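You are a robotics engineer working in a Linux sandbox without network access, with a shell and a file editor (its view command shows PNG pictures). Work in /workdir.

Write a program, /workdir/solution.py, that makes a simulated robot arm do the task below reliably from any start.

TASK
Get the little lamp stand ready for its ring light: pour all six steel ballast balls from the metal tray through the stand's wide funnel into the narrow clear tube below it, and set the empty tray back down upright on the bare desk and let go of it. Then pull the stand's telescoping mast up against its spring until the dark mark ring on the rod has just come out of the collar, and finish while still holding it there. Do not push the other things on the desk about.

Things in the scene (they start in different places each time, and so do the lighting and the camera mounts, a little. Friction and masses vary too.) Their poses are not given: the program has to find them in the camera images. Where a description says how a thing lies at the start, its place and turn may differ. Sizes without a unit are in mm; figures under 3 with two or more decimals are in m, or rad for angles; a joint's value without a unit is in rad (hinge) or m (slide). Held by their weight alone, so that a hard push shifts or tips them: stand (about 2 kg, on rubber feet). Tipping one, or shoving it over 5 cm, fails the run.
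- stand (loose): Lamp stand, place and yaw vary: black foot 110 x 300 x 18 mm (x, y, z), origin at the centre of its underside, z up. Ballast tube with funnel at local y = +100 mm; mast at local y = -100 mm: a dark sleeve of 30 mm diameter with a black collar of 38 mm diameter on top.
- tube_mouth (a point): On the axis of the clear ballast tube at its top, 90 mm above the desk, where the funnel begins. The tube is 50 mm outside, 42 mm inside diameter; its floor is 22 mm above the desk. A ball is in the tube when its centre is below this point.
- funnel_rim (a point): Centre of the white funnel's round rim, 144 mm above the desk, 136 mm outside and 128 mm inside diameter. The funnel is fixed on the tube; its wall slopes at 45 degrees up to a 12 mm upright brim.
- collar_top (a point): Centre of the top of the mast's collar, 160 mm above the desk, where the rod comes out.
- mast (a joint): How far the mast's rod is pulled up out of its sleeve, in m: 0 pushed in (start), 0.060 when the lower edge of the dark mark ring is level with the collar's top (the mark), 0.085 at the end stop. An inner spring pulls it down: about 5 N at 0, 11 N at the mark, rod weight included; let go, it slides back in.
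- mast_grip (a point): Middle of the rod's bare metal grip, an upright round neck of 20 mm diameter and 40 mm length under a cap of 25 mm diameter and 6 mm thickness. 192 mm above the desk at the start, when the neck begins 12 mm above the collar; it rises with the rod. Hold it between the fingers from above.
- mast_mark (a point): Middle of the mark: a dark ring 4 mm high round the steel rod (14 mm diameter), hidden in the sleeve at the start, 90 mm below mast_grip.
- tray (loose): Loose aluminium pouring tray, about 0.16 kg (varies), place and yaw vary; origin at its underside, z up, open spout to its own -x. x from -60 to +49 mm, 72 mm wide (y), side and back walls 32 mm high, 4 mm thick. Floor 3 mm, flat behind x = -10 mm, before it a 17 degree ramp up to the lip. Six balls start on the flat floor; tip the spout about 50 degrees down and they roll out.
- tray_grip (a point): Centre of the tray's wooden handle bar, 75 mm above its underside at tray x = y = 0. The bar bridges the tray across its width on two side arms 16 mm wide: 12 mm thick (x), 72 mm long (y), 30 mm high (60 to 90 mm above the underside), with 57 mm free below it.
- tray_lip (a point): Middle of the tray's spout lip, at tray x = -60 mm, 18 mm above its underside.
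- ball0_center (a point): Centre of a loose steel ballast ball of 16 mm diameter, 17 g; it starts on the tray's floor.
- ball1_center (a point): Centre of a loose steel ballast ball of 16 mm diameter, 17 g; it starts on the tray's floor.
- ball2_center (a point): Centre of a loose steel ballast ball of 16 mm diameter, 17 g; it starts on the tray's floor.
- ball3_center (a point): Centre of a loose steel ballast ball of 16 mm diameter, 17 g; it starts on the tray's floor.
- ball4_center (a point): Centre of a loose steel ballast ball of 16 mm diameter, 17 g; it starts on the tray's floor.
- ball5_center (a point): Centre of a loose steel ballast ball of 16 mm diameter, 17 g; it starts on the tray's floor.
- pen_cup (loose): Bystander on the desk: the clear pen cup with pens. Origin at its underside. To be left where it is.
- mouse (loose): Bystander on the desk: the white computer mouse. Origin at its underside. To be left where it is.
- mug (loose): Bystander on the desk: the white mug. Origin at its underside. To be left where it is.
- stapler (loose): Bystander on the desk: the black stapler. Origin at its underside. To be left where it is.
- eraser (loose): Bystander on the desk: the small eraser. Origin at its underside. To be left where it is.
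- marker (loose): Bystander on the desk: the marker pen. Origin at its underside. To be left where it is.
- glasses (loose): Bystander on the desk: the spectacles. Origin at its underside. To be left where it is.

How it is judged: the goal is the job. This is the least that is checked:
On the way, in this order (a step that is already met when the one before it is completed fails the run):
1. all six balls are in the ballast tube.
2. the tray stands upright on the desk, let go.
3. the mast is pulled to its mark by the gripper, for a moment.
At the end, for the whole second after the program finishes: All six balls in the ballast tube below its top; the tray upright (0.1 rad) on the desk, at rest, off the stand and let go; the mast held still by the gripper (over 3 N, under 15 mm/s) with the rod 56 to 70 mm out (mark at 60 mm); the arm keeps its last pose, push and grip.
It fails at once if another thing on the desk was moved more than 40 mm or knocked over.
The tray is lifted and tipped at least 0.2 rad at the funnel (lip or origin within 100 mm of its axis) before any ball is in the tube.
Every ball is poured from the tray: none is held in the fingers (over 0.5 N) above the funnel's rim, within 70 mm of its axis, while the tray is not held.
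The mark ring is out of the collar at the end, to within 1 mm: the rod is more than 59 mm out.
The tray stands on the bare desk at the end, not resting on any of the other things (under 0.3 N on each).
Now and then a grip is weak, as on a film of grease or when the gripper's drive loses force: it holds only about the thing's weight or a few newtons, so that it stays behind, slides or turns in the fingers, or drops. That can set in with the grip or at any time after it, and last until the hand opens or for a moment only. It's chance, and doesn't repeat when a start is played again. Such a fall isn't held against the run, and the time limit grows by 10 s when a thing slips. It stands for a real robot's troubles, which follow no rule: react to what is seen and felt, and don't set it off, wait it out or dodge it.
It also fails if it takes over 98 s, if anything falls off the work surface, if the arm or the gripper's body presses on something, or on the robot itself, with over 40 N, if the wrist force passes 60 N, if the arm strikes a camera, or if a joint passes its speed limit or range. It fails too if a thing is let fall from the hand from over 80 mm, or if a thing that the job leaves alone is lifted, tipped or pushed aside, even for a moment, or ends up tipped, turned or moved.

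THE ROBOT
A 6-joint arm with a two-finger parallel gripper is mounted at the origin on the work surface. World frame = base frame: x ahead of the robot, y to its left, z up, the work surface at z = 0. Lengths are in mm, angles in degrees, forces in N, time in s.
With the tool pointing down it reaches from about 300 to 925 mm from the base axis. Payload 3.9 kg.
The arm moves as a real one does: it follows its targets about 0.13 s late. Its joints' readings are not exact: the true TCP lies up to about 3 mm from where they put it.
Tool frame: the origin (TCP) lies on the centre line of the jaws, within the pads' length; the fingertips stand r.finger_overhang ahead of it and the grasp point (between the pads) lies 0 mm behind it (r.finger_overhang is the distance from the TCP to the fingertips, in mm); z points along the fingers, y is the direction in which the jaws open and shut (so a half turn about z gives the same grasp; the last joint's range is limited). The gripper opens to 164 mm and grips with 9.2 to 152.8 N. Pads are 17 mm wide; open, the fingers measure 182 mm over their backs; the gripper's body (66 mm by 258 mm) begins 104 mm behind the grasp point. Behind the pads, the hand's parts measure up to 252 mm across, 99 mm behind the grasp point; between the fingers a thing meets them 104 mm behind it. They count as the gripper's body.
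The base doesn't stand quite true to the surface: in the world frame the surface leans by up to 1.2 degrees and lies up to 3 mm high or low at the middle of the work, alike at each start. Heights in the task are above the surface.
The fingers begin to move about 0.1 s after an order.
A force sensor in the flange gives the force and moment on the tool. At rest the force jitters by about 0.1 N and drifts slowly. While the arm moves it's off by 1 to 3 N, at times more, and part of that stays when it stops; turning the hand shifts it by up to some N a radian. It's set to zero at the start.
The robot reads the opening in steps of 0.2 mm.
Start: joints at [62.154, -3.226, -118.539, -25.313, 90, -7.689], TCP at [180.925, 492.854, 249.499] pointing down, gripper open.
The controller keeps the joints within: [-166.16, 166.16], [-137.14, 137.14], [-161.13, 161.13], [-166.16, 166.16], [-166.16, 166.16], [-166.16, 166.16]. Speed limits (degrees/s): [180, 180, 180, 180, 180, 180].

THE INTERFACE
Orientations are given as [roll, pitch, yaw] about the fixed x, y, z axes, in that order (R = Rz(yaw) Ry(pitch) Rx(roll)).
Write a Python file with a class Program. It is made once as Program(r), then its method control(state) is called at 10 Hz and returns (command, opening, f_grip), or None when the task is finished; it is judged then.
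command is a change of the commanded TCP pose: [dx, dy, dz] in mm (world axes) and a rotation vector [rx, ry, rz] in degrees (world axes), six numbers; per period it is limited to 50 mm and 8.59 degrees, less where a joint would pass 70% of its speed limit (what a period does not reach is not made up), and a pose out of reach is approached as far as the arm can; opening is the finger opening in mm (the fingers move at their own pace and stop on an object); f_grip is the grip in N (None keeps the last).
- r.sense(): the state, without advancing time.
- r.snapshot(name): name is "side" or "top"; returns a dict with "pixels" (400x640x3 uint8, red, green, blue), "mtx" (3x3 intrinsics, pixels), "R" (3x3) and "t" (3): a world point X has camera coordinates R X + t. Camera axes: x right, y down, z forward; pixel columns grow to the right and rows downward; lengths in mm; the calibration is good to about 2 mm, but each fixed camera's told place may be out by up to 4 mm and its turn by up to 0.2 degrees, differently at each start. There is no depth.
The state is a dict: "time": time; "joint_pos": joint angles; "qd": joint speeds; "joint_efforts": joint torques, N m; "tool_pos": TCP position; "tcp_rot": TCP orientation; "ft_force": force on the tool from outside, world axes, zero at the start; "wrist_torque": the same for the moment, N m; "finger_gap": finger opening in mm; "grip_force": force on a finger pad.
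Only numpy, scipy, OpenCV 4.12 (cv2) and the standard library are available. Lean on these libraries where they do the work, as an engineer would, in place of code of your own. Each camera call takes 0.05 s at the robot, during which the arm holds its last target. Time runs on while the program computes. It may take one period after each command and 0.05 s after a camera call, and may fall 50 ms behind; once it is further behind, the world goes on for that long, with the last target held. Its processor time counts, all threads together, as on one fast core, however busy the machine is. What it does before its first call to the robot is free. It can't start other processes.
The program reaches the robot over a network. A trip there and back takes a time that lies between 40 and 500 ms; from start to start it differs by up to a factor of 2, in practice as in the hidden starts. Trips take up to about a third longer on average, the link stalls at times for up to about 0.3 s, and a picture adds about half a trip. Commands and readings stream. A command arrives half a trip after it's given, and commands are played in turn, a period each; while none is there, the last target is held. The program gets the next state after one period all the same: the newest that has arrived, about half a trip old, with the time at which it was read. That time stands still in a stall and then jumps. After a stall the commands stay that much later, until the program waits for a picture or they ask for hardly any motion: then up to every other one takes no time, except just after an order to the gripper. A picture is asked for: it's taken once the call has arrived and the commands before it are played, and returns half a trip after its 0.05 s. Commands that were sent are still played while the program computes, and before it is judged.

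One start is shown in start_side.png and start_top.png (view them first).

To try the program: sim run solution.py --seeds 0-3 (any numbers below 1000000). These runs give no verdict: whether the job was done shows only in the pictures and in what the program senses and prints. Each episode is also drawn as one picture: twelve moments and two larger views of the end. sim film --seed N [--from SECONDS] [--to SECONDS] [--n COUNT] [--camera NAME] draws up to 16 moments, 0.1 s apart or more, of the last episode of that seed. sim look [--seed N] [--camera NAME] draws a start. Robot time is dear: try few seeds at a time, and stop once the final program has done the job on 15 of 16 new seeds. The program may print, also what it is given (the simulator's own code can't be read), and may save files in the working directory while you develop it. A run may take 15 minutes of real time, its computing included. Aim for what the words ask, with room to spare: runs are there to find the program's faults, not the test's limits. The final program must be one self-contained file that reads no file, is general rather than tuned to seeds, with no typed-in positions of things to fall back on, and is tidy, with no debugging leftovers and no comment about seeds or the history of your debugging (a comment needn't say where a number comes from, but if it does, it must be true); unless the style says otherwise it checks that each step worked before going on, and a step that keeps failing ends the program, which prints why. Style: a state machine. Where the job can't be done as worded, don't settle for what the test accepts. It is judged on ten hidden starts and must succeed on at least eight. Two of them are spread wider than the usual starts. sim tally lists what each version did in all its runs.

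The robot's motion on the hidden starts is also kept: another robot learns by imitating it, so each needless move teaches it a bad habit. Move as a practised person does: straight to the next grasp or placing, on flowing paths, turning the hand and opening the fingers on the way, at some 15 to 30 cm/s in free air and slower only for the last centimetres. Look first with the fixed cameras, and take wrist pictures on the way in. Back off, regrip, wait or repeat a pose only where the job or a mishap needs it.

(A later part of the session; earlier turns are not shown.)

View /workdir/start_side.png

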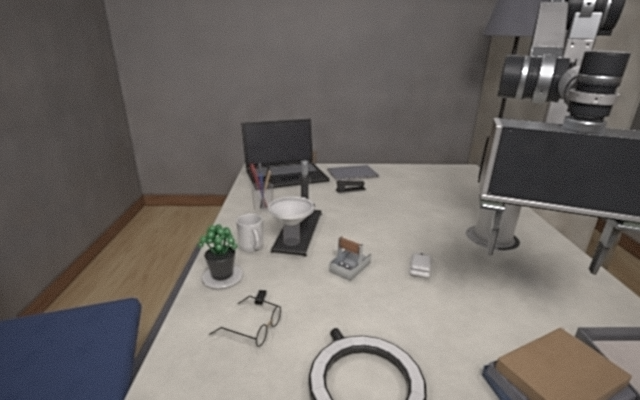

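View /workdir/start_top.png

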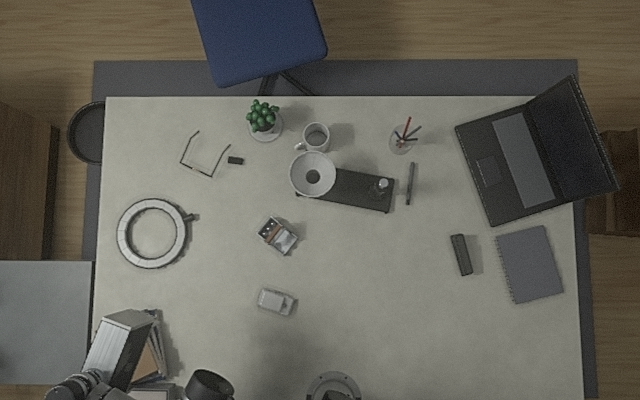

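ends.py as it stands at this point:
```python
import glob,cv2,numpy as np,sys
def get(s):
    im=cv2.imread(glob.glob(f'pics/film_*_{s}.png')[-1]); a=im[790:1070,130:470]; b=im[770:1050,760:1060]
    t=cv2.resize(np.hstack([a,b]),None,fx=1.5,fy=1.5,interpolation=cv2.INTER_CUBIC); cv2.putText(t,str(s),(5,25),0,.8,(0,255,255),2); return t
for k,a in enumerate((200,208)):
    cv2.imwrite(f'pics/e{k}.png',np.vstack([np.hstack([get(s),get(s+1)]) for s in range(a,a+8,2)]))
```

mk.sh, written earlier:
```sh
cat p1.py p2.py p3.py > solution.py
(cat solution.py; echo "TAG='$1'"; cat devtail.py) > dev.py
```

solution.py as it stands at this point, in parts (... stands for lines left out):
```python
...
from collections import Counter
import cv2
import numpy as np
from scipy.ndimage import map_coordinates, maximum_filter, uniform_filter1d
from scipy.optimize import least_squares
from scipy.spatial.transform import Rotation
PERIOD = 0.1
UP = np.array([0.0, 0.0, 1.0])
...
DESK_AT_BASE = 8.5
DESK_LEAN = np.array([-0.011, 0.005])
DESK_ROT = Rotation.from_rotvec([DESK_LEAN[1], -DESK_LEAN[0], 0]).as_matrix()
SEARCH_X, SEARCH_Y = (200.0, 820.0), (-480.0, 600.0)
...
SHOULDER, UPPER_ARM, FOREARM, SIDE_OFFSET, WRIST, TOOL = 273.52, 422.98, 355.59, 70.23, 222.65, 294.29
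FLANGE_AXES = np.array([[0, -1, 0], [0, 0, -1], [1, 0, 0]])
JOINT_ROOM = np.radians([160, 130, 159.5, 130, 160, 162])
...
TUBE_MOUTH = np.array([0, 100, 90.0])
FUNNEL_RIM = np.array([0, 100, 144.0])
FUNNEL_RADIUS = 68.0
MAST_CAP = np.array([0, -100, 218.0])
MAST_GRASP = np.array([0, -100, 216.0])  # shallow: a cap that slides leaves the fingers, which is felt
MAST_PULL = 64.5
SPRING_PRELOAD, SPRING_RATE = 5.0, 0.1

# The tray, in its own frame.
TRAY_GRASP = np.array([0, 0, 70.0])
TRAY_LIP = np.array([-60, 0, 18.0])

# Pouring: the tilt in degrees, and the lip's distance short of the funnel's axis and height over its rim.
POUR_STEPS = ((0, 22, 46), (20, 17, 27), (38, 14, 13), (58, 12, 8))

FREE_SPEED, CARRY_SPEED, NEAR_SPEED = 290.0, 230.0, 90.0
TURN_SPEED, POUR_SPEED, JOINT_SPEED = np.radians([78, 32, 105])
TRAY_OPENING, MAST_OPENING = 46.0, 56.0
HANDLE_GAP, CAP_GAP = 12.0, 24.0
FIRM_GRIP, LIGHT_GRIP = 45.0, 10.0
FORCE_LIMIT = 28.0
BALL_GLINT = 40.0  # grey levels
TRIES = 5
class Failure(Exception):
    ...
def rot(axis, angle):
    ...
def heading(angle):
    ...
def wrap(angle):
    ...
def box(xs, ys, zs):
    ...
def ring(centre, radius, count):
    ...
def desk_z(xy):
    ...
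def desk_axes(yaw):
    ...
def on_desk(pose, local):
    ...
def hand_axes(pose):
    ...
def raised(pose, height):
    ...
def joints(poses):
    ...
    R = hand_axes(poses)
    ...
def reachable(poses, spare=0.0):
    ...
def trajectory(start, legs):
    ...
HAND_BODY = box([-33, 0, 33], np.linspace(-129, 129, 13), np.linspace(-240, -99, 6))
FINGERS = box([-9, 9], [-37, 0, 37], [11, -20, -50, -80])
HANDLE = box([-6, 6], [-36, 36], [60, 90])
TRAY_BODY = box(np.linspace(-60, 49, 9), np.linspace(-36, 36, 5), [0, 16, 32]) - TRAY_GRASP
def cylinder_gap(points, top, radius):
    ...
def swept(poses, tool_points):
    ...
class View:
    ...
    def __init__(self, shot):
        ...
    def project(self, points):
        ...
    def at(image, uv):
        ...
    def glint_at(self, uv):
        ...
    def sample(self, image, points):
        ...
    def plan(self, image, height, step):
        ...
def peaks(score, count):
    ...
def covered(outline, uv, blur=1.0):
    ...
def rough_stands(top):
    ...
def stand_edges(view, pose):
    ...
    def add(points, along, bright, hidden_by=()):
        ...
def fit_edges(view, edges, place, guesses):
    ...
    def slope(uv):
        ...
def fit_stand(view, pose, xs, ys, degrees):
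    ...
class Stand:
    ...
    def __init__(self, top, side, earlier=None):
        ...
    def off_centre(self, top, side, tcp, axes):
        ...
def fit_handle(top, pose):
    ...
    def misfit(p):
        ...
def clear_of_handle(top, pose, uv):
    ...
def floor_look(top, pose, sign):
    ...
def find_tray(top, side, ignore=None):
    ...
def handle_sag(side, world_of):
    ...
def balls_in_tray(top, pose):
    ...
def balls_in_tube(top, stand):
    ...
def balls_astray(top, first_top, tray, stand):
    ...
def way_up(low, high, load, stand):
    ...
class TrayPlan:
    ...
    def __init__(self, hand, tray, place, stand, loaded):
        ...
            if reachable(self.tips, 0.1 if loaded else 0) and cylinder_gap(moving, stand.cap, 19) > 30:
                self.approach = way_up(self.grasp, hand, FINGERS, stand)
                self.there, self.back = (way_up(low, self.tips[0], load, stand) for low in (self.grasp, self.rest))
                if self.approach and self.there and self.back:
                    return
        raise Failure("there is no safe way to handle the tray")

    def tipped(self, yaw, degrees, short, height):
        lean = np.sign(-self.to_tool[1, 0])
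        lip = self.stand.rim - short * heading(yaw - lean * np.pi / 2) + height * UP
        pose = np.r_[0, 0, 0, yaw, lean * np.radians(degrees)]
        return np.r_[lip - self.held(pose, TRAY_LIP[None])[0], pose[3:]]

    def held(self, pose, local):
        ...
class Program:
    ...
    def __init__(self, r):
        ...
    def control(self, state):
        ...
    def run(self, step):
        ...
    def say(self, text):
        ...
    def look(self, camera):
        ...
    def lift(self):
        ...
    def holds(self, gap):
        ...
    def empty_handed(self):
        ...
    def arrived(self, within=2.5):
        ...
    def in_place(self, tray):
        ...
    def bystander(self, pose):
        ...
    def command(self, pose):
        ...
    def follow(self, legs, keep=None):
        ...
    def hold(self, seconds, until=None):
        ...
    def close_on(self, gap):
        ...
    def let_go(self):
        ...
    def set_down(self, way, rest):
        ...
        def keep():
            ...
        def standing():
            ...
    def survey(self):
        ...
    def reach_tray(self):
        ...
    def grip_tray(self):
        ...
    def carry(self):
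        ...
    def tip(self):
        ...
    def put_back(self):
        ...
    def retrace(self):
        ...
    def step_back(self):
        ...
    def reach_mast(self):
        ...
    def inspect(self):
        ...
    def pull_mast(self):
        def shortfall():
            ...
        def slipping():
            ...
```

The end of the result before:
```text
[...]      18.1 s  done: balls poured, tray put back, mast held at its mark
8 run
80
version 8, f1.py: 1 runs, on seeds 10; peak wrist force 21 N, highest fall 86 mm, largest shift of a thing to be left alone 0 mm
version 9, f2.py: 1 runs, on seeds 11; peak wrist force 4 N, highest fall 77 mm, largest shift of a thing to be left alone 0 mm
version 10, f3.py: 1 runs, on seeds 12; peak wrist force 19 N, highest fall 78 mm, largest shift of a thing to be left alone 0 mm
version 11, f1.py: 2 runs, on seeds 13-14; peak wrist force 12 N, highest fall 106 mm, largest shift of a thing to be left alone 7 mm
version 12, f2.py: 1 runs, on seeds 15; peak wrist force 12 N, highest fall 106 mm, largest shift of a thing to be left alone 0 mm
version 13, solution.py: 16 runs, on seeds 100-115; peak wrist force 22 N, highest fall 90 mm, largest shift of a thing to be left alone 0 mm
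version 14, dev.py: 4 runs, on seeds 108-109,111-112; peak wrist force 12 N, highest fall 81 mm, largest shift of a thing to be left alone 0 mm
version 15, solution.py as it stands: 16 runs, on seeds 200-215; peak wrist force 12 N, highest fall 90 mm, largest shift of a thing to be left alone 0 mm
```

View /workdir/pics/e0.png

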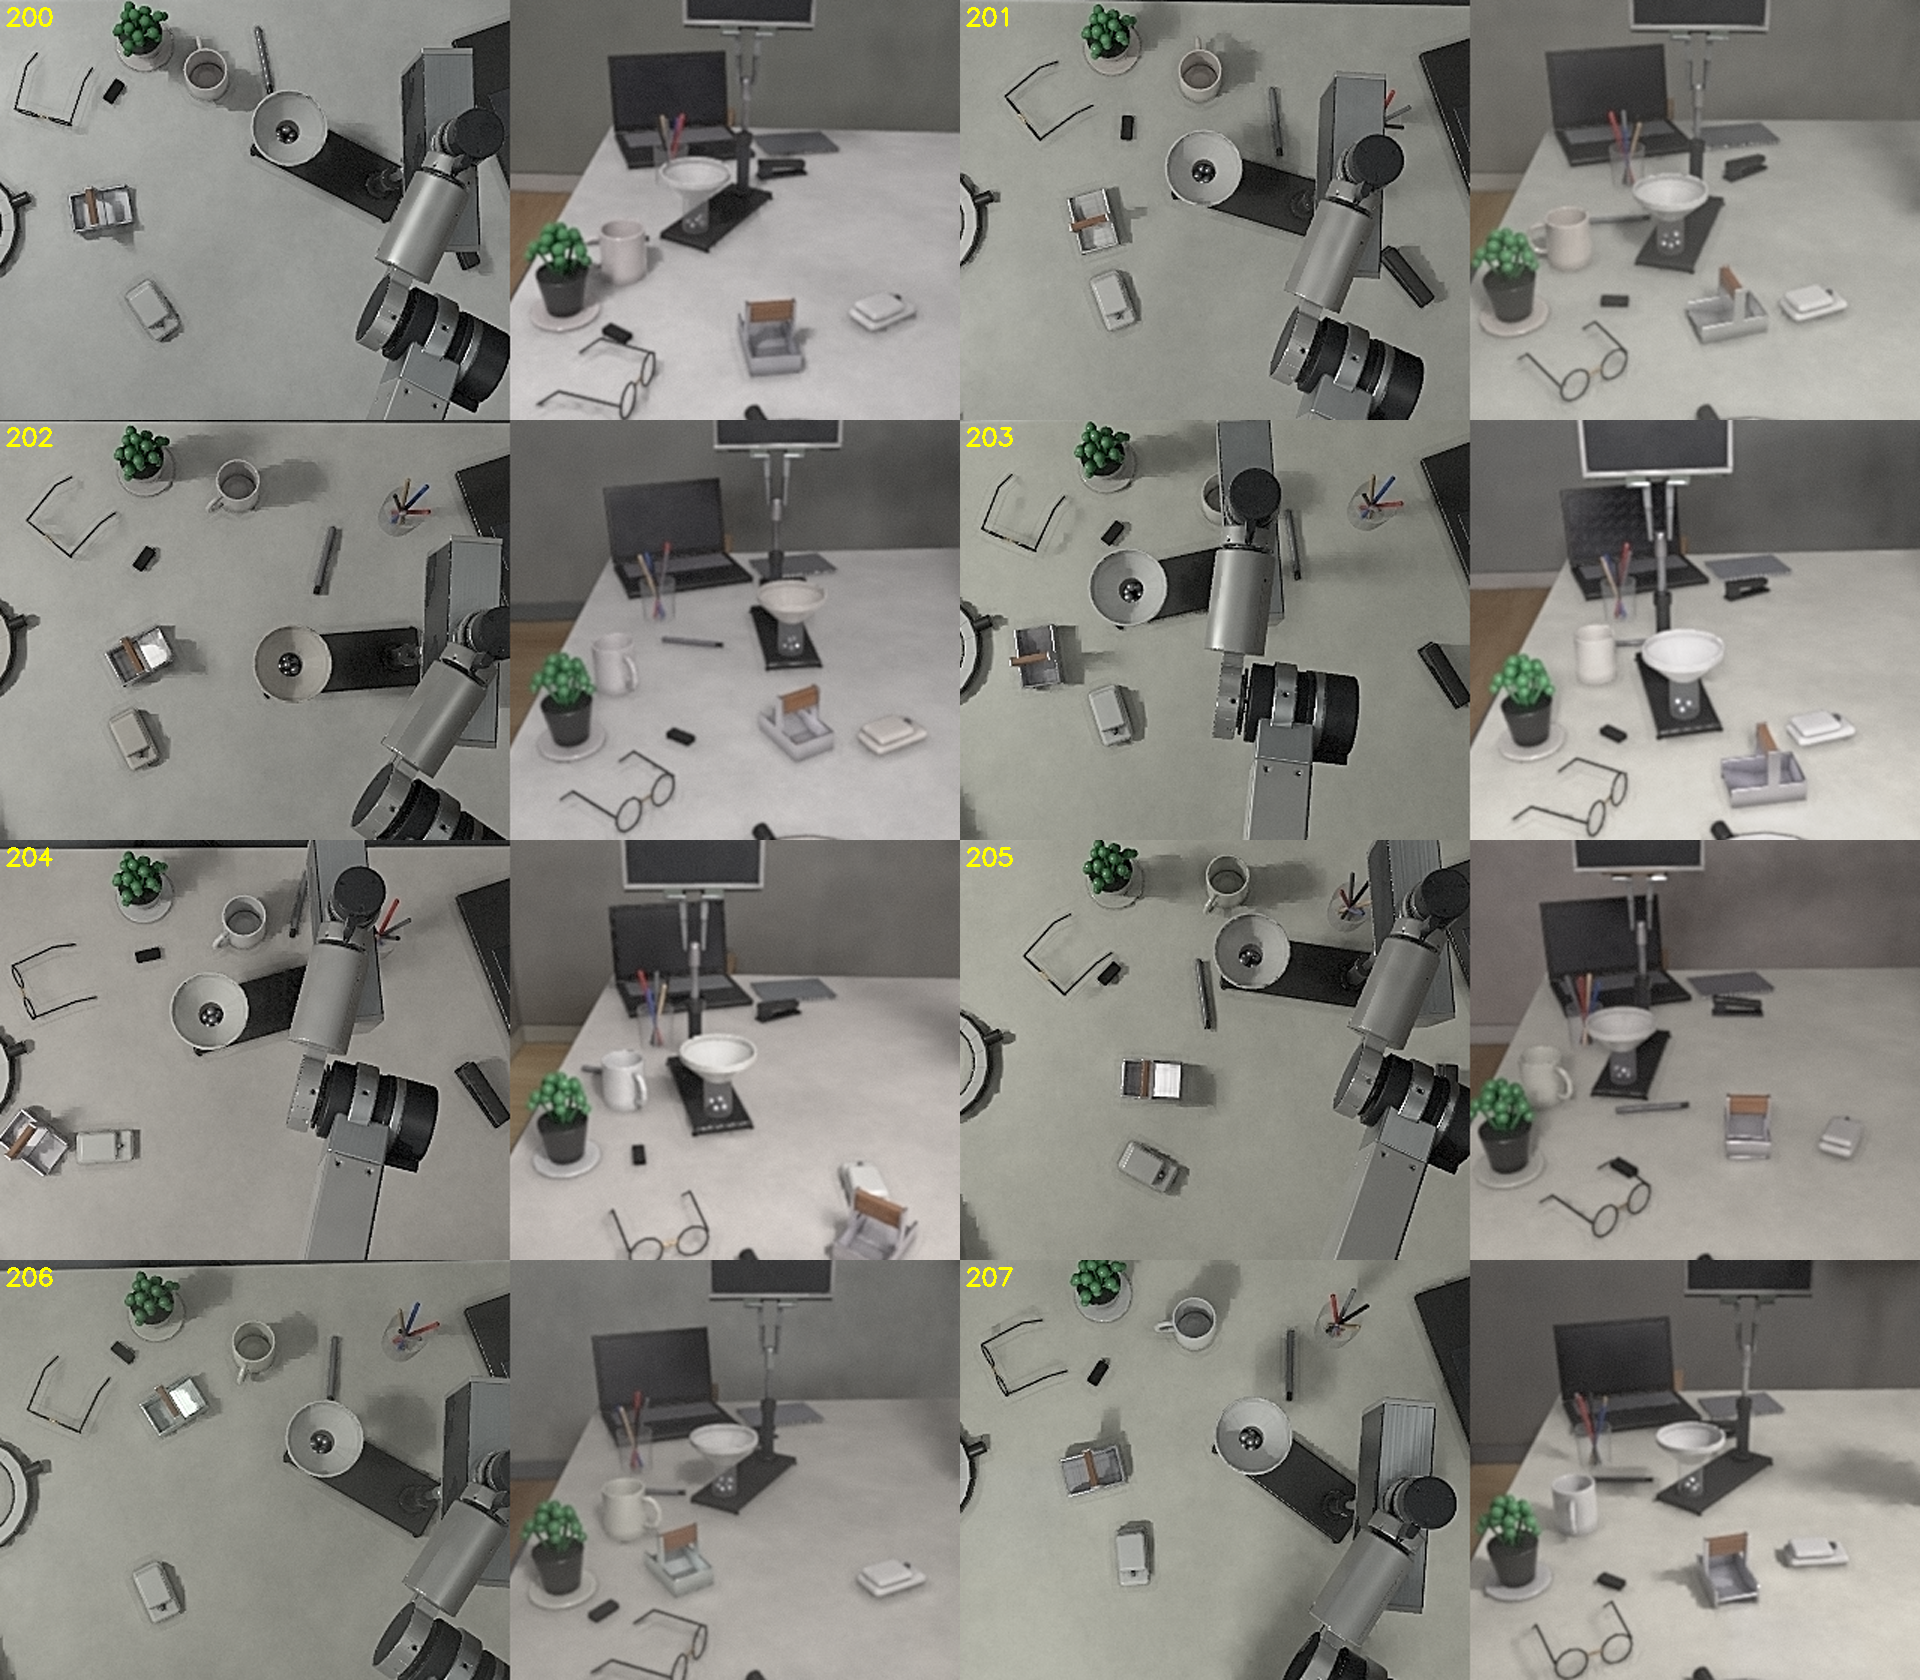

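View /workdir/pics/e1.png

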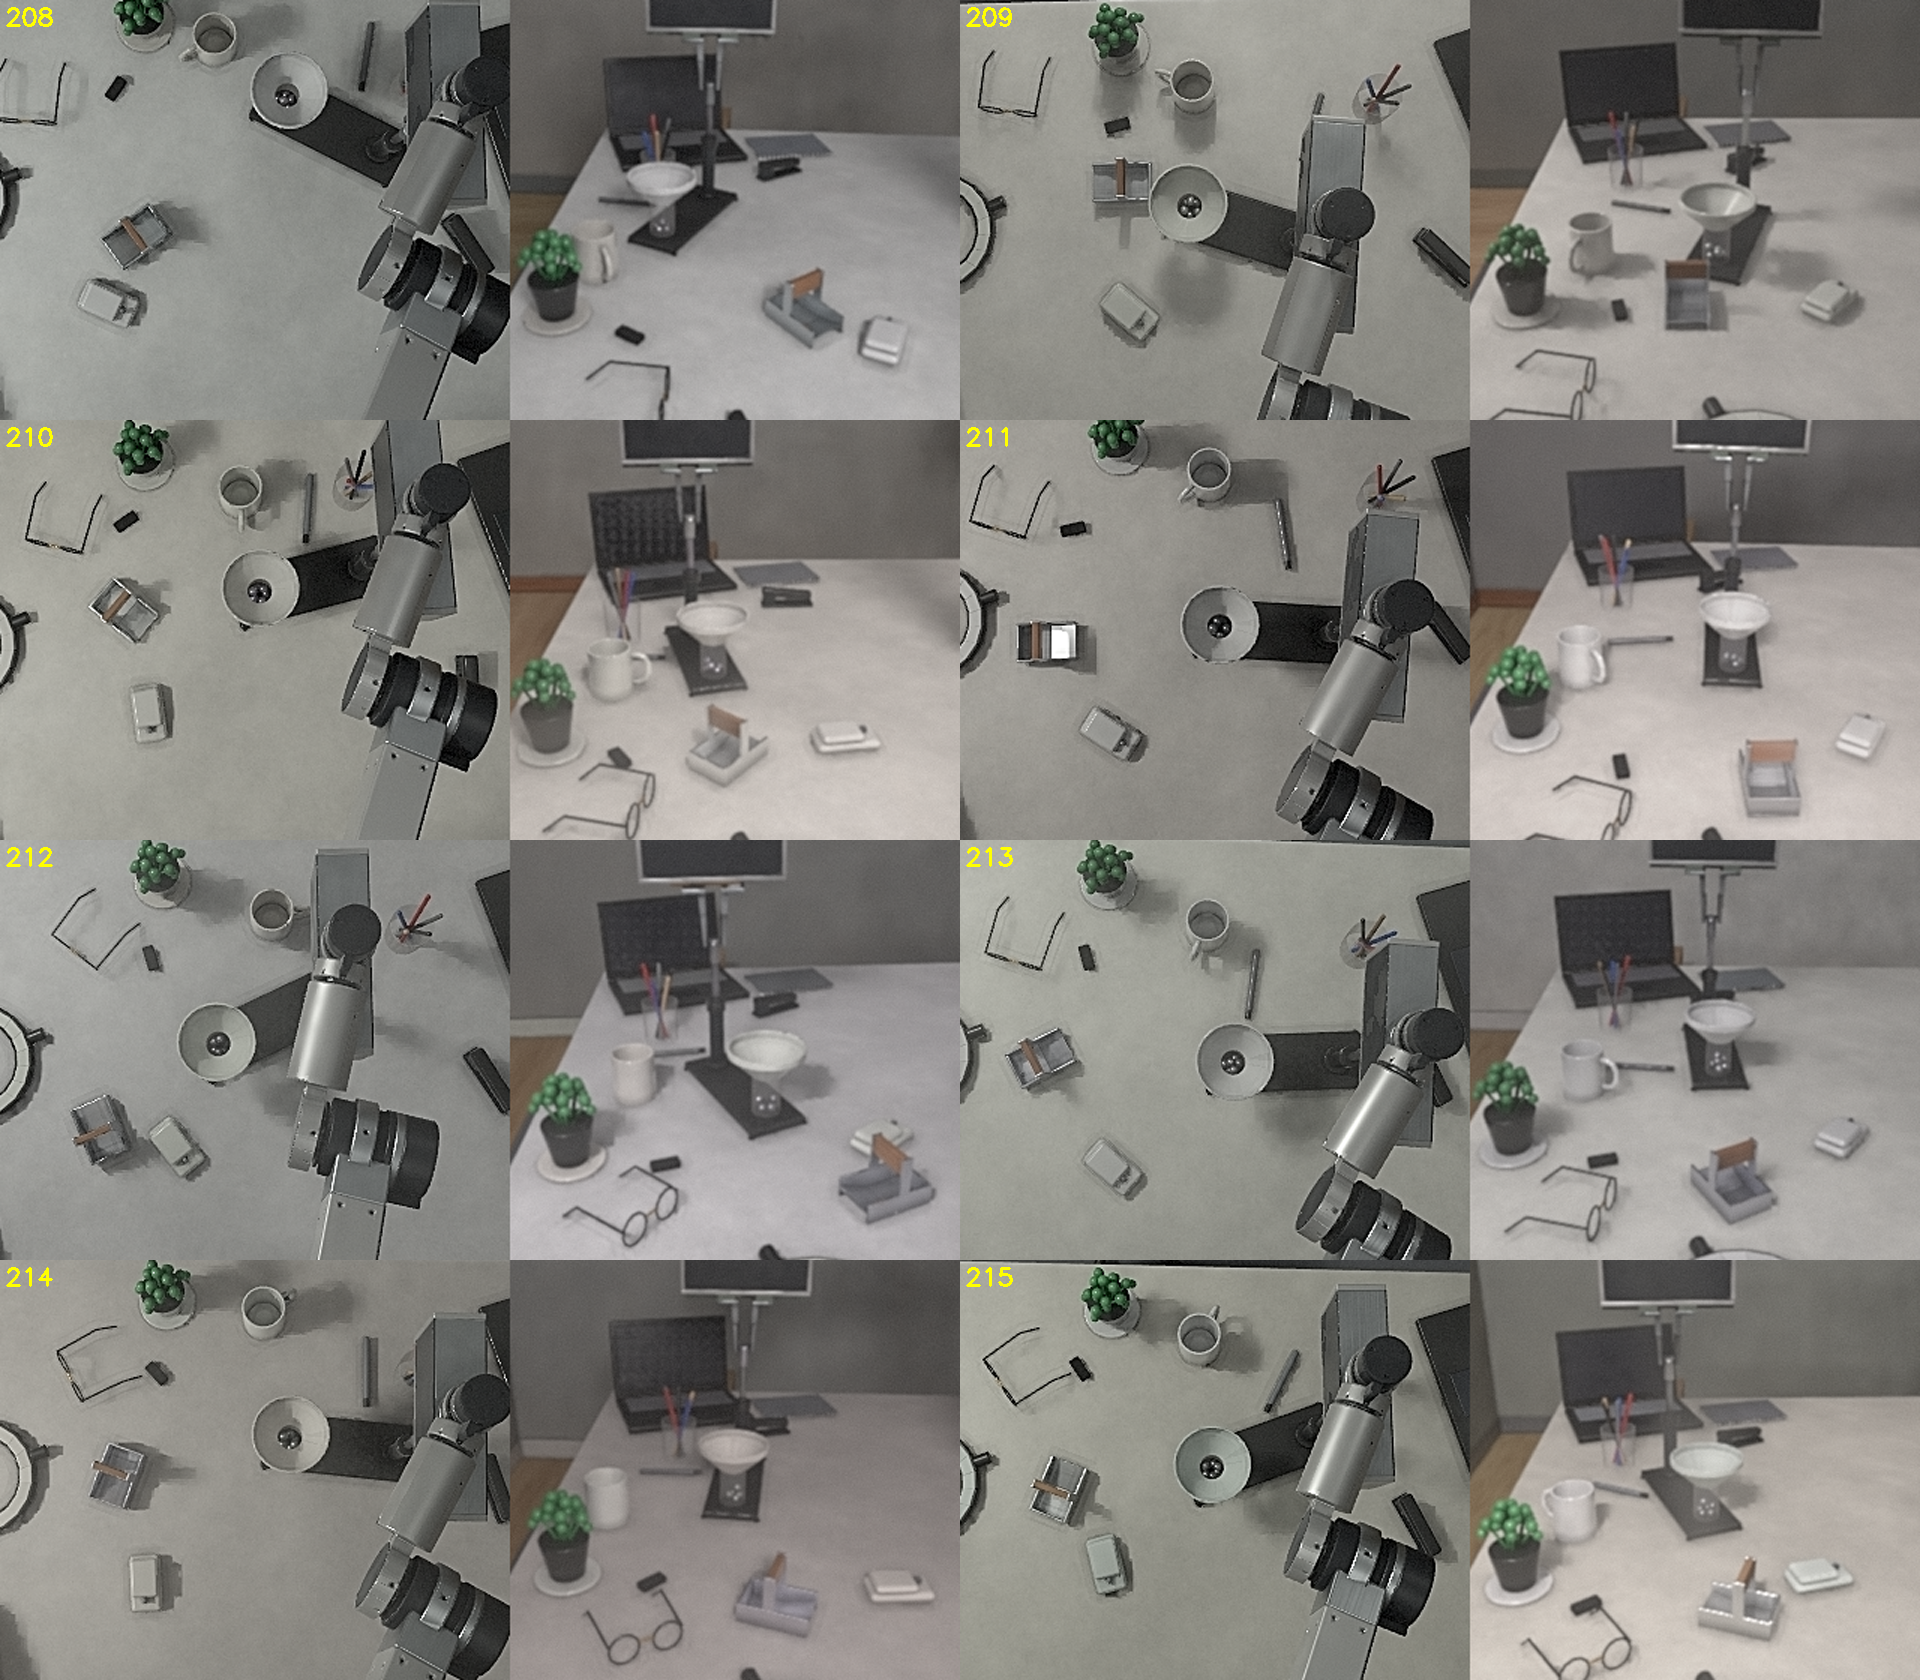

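```bash
cd /workdir; sim tally; sim tally --help; sim film --seed 209 --from 6.6 --to 8.1 --n 16 --camera side
```

```text
versions 1-3: 33 runs
version 4, exp1.py: 1 runs, on seeds 0; peak wrist force 62 N, highest fall 0 mm, largest shift of a thing to be left alone 0 mm
version 5, dev.py: 2 runs, on seeds 0-1; peak wrist force 12 N, highest fall 98 mm, largest shift of a thing to be left alone 0 mm
version 6, exp2.py: 1 runs, on seeds 0; peak wrist force 20 N, highest fall 0 mm, largest shift of a thing to be left alone 0 mm
version 7, dev.py: 8 runs, on seeds 2-9; peak wrist force 12 N, highest fall 76 mm, largest shift of a thing to be left alone 0 mm
version 8, f1.py: 1 runs, on seeds 10; peak wrist force 21 N, highest fall 86 mm, largest shift of a thing to be left alone 0 mm
version 9, f2.py: 1 runs, on seeds 11; peak wrist force 4 N, highest fall 77 mm, largest shift of a thing to be left alone 0 mm
version 10, f3.py: 1 runs, on seeds 12; peak wrist force 19 N, highest fall 78 mm, largest shift of a thing to be left alone 0 mm
version 11, f1.py: 2 runs, on seeds 13-14; peak wrist force 12 N, highest fall 106 mm, largest shift of a thing to be left alone 7 mm
version 12, f2.py: 1 runs, on seeds 15; peak wrist force 12 N, highest fall 106 mm, largest shift of a thing to be left alone 0 mm
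version 13, solution.py: 16 runs, on seeds 100-115; peak wrist force 22 N, highest fall 90 mm, largest shift of a thing to be left alone 0 mm
version 14, dev.py: 4 runs, on seeds 108-109,111-112; peak wrist force 12 N, highest fall 81 mm, largest shift of a thing to be left alone 0 mm
version 15, solution.py as it stands: 16 runs, on seeds 200-215; peak wrist force 12 N, highest fall 90 mm, largest shift of a thing to be left alone 0 mm
usage: sim tally [-h] [program]

positional arguments:
  program

options:
  -h, --help  show this help message and exit
picture: /workdir/pics/part_3_209.png
```

```bash
cd /workdir; python3 - <<'E'
s=open('p1.py').read()
a=s.index("# Pouring:"); b=s.index("FREE_SPEED,")
s=s[:a]+'''# Pouring: the tilt in degrees, and the lip's distance past the funnel's axis and height over its rim.
# The balls land on the far wall, a short drop, instead of falling straight down the tube.
POUR_STEPS = ((0, -12, 44), (20, 5, 20), (38, 9, 8), (58, 9, 8))

'''+s[b:]
open('p1.py','w').write(s)
s=open('p3.py').read()
s=s.replace("degrees, short, height","degrees, past, height").replace("self.stand.rim - short * heading","self.stand.rim + past * heading")
open('p3.py','w').write(s)
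E
sh mk.sh g; python3 t2.py; sim run solution.py --seeds 300-307 > r5.txt; grep -v -E "s  (survey|reach_tray|grip_tray|carry|tip|put_back|reach_mast|inspect|pull_mast)$|printed|drawn" r5.txt; sim tally | tail -1
```

```text
[ 4.4 68.3  1.5  1.   1.   1. ]
there is no safe way to handle the tray [462.1  77.7 -59.8] [386.5 192.2 263.4]
1 0.7668347358703613 [ 20.  80. 120.]
seed 300: ran (19.4 s, 0.15 s of it while the program computed)
  peaks (forces smoothed over 0.04 s; joint_speed as a share of its limit): {'wrist_N': 11.97, 'joint_speed': 0.52}
     18.0 s  done: balls poured, tray put back, mast held at its mark
seed 301: ran (19.66 s, 0.24 s of it while the program computed)
  peaks (forces smoothed over 0.04 s; joint_speed as a share of its limit): {'wrist_N': 12.43, 'joint_speed': 0.45}
     18.3 s  done: balls poured, tray put back, mast held at its mark
seed 302: ran (19.37 s, 0.11 s of it while the program computed)
  peaks (forces smoothed over 0.04 s; joint_speed as a share of its limit): {'wrist_N': 12.22, 'joint_speed': 0.45}
     18.0 s  done: balls poured, tray put back, mast held at its mark
seed 303: ran (20.52 s, 0.15 s of it while the program computed)
  peaks (forces smoothed over 0.04 s; joint_speed as a share of its limit): {'wrist_N': 12.16, 'joint_speed': 0.44}
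     19.1 s  done: balls poured, tray put back, mast held at its mark
seed 304: ran (20.53 s, 0.14 s of it while the program computed)
  peaks (forces smoothed over 0.04 s; joint_speed as a share of its limit): {'wrist_N': 12.4, 'joint_speed': 0.44}
     19.2 s  done: balls poured, tray put back, mast held at its mark
seed 305: ran (19.12 s, 0.16 s of it while the program computed)
  peaks (forces smoothed over 0.04 s; joint_speed as a share of its limit): {'wrist_N': 12.04, 'joint_speed': 0.49}
     17.8 s  done: balls poured, tray put back, mast held at its mark
seed 306: ran (20.08 s, 0.13 s of it while the program computed)
  peaks (forces smoothed over 0.04 s; joint_speed as a share of its limit): {'wrist_N': 12.3, 'joint_speed': 0.44}
     18.7 s  done: balls poured, tray put back, mast held at its mark
seed 307: ran (19.64 s, 0.14 s of it while the program computed)
  peaks (forces smoothed over 0.04 s; joint_speed as a share of its limit): {'wrist_N': 21.75, 'joint_speed': 0.41}
     18.3 s  done: balls poured, tray put back, mast held at its mark
8 run
version 16, solution.py as it stands: 8 runs, on seeds 300-307; peak wrist force 22 N, highest fall 71 mm, largest shift of a thing to be left alone 0 mm
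```

```bash
cd /workdir; grep -A13 "seed 307: ran" r5.txt; sim film --seed 307 --from 3.5 --to 12.5 --n 16 --camera side; sim run solution.py --seeds 308-315 > r6.txt; grep -v -E "s  (survey|reach_tray|grip_tray|carry|tip|put_back|reach_mast|inspect|pull_mast)$|printed|drawn" r6.txt; grep -c " s  " r5.txt r6.txt; sim tally | tail -1; sed -i 's/(200,208)/(300,308)/' ends.py; python3 ends.py; ls -t pics | grep part_ | head -1
```

View /workdir/pics/e0.png

View /workdir/pics/e1.png

View /workdir/pics/part_4_307.png

```text
seed 307: ran (19.64 s, 0.14 s of it while the program computed)
  peaks (forces smoothed over 0.04 s; joint_speed as a share of its limit): {'wrist_N': 21.75, 'joint_speed': 0.41}
  printed:
      0.0 s  survey
      0.3 s  reach_tray
      3.1 s  grip_tray
      3.6 s  carry
      6.0 s  tip
      8.8 s  put_back
     12.4 s  reach_mast
     15.3 s  inspect
     16.0 s  pull_mast
     18.3 s  done: balls poured, tray put back, mast held at its mark
seed 300 drawn, picture: /workdir/pics/film_95_300.png
picture: /workdir/pics/part_4_307.png
seed 308: ran (19.42 s, 0.14 s of it while the program computed)
  peaks (forces smoothed over 0.04 s; joint_speed as a share of its limit): {'wrist_N': 11.91, 'joint_speed': 0.5}
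     18.0 s  done: balls poured, tray put back, mast held at its mark
seed 309: ran (18.92 s, 0.16 s of it while the program computed)
  peaks (forces smoothed over 0.04 s; joint_speed as a share of its limit): {'wrist_N': 12.37, 'joint_speed': 0.48}
     17.6 s  done: balls poured, tray put back, mast held at its mark
seed 310: ran (19.51 s, 0.14 s of it while the program computed)
  peaks (forces smoothed over 0.04 s; joint_speed as a share of its limit): {'wrist_N': 12.07, 'joint_speed': 0.44}
     18.1 s  done: balls poured, tray put back, mast held at its mark
seed 311: ran (19.67 s, 0.13 s of it while the program computed)
  peaks (forces smoothed over 0.04 s; joint_speed as a share of its limit): {'wrist_N': 12.54, 'joint_speed': 0.43}
     18.3 s  done: balls poured, tray put back, mast held at its mark
seed 312: ran (19.92 s, 0.23 s of it while the program computed)
  peaks (forces smoothed over 0.04 s; joint_speed as a share of its limit): {'wrist_N': 12.12, 'joint_speed': 0.46}
     18.6 s  done: balls poured, tray put back, mast held at its mark
seed 313: ran (20.2 s, 0.14 s of it while the program computed)
  peaks (forces smoothed over 0.04 s; joint_speed as a share of its limit): {'wrist_N': 12.4, 'joint_speed': 0.43}
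     18.8 s  done: balls poured, tray put back, mast held at its mark
seed 314: ran (22.43 s, 0.14 s of it while the program computed)
  peaks (forces smoothed over 0.04 s; joint_speed as a share of its limit): {'wrist_N': 22.51, 'joint_speed': 0.4}
     21.0 s  done: balls poured, tray put back, mast held at its mark
seed 315: ran (19.01 s, 0.14 s of it while the program computed)
  peaks (forces smoothed over 0.04 s; joint_speed as a share of its limit): {'wrist_N': 12.32, 'joint_speed': 0.57}
     17.4 s  done: balls poured, tray put back, mast held at its mark
8 run
r5.txt:80
r6.txt:80
version 16, solution.py as it stands: 16 runs, on seeds 300-315; peak wrist force 22 N, highest fall 73 mm, largest shift of a thing to be left alone 0 mm
part_4_307.png
```

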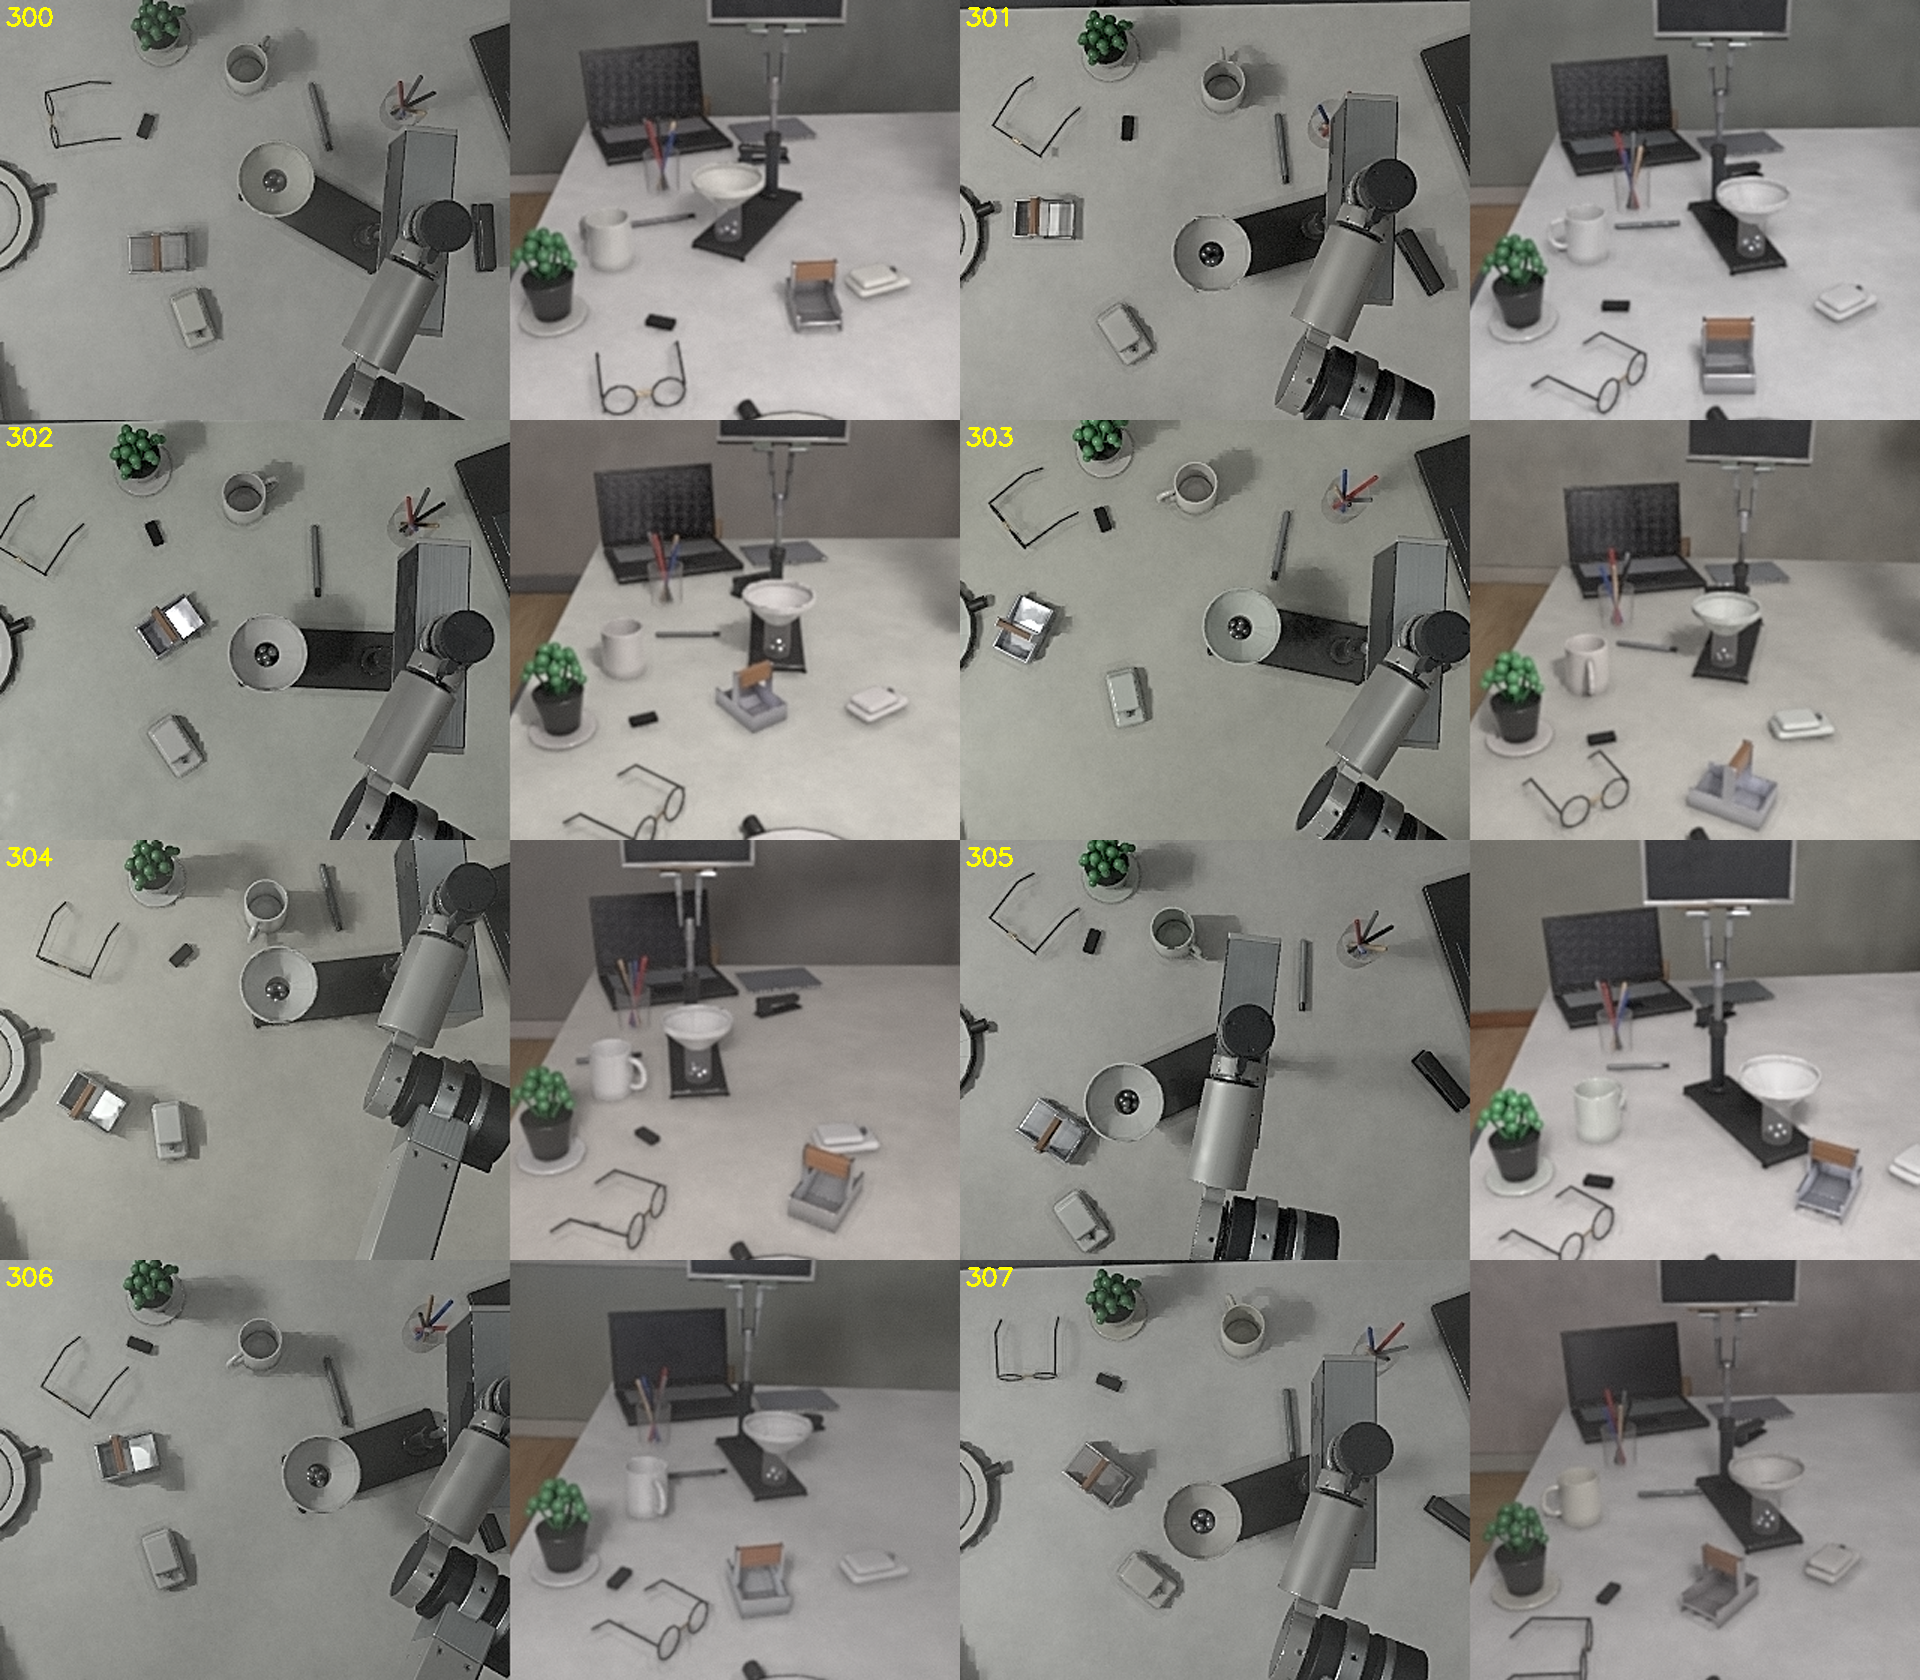

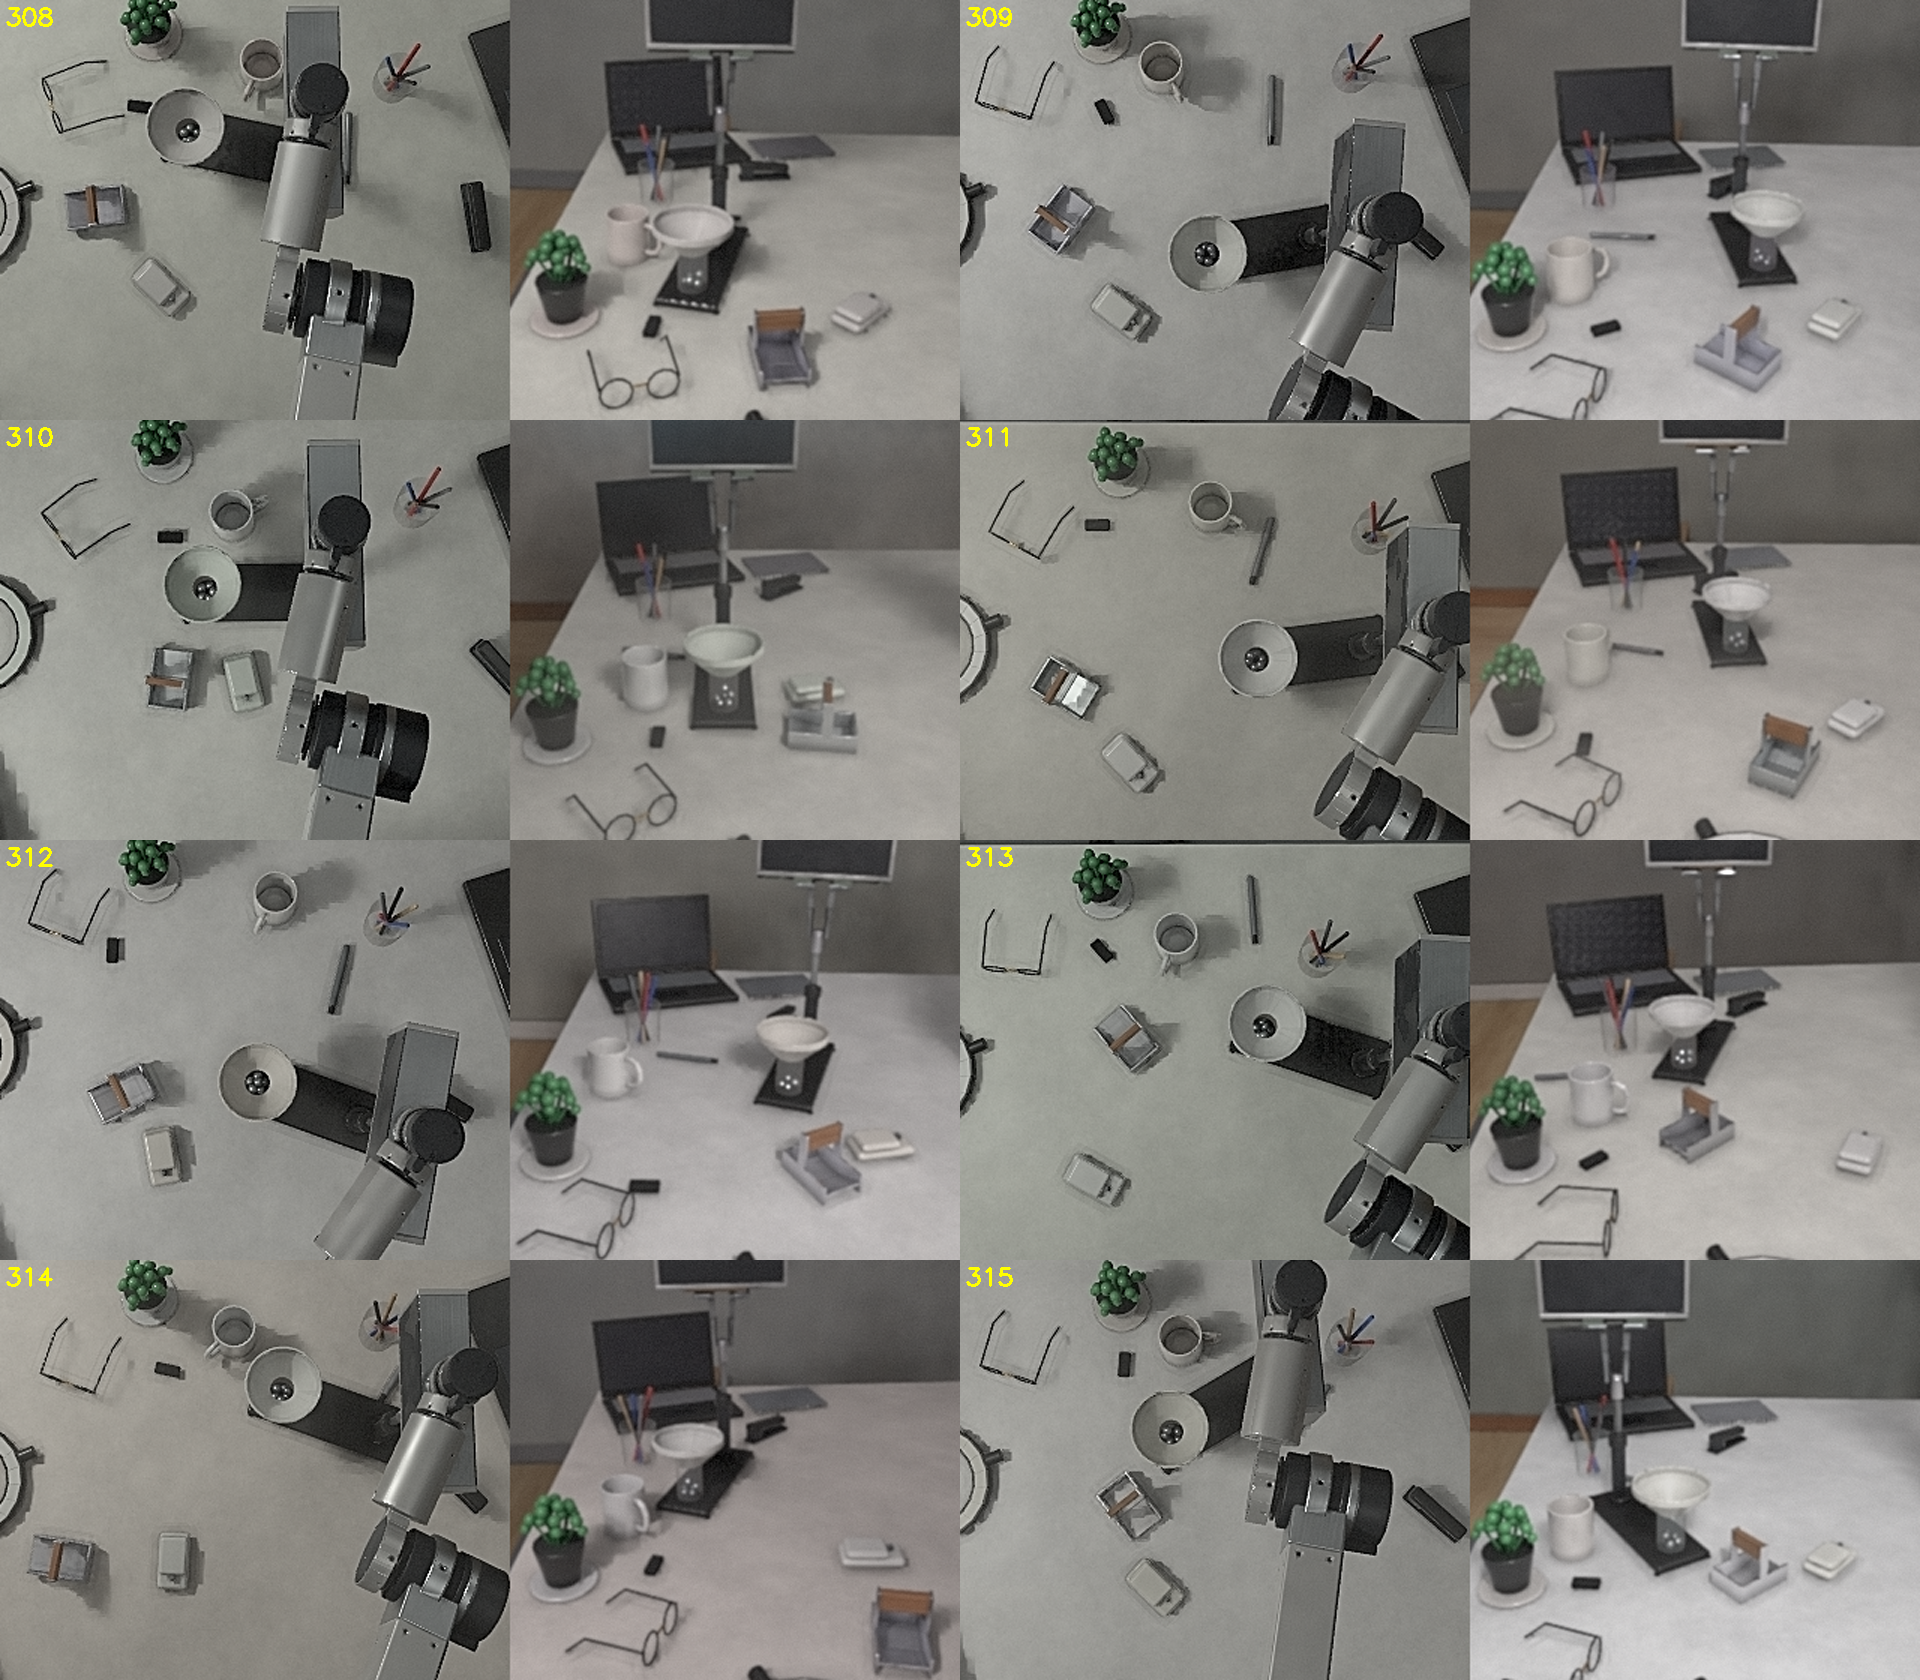

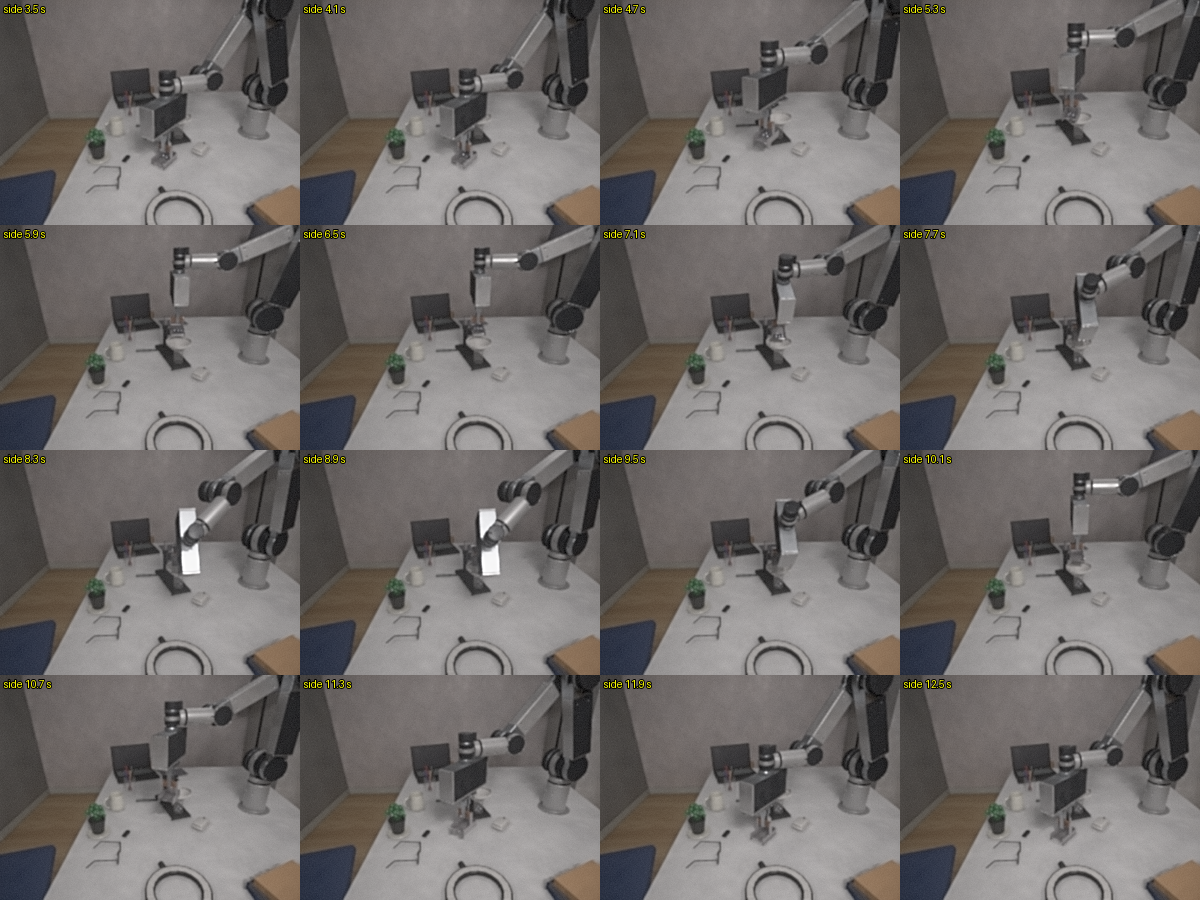

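```bash
cd /workdir; grep -n -i -E "print|seed|debug|open\(|pickle|INS\[" solution.py; wc -l solution.py; awk 'length>120' solution.py | wc -l; sim tally solution.py | tail -1
```

```text
534:        print(f"{self.state['time']:5.1f} s  {text}")
764 solution.py
0
version 16, solution.py as it stands: 16 runs, on seeds 300-315; peak wrist force 22 N, highest fall 73 mm, largest shift of a thing to be left alone 0 mm
```

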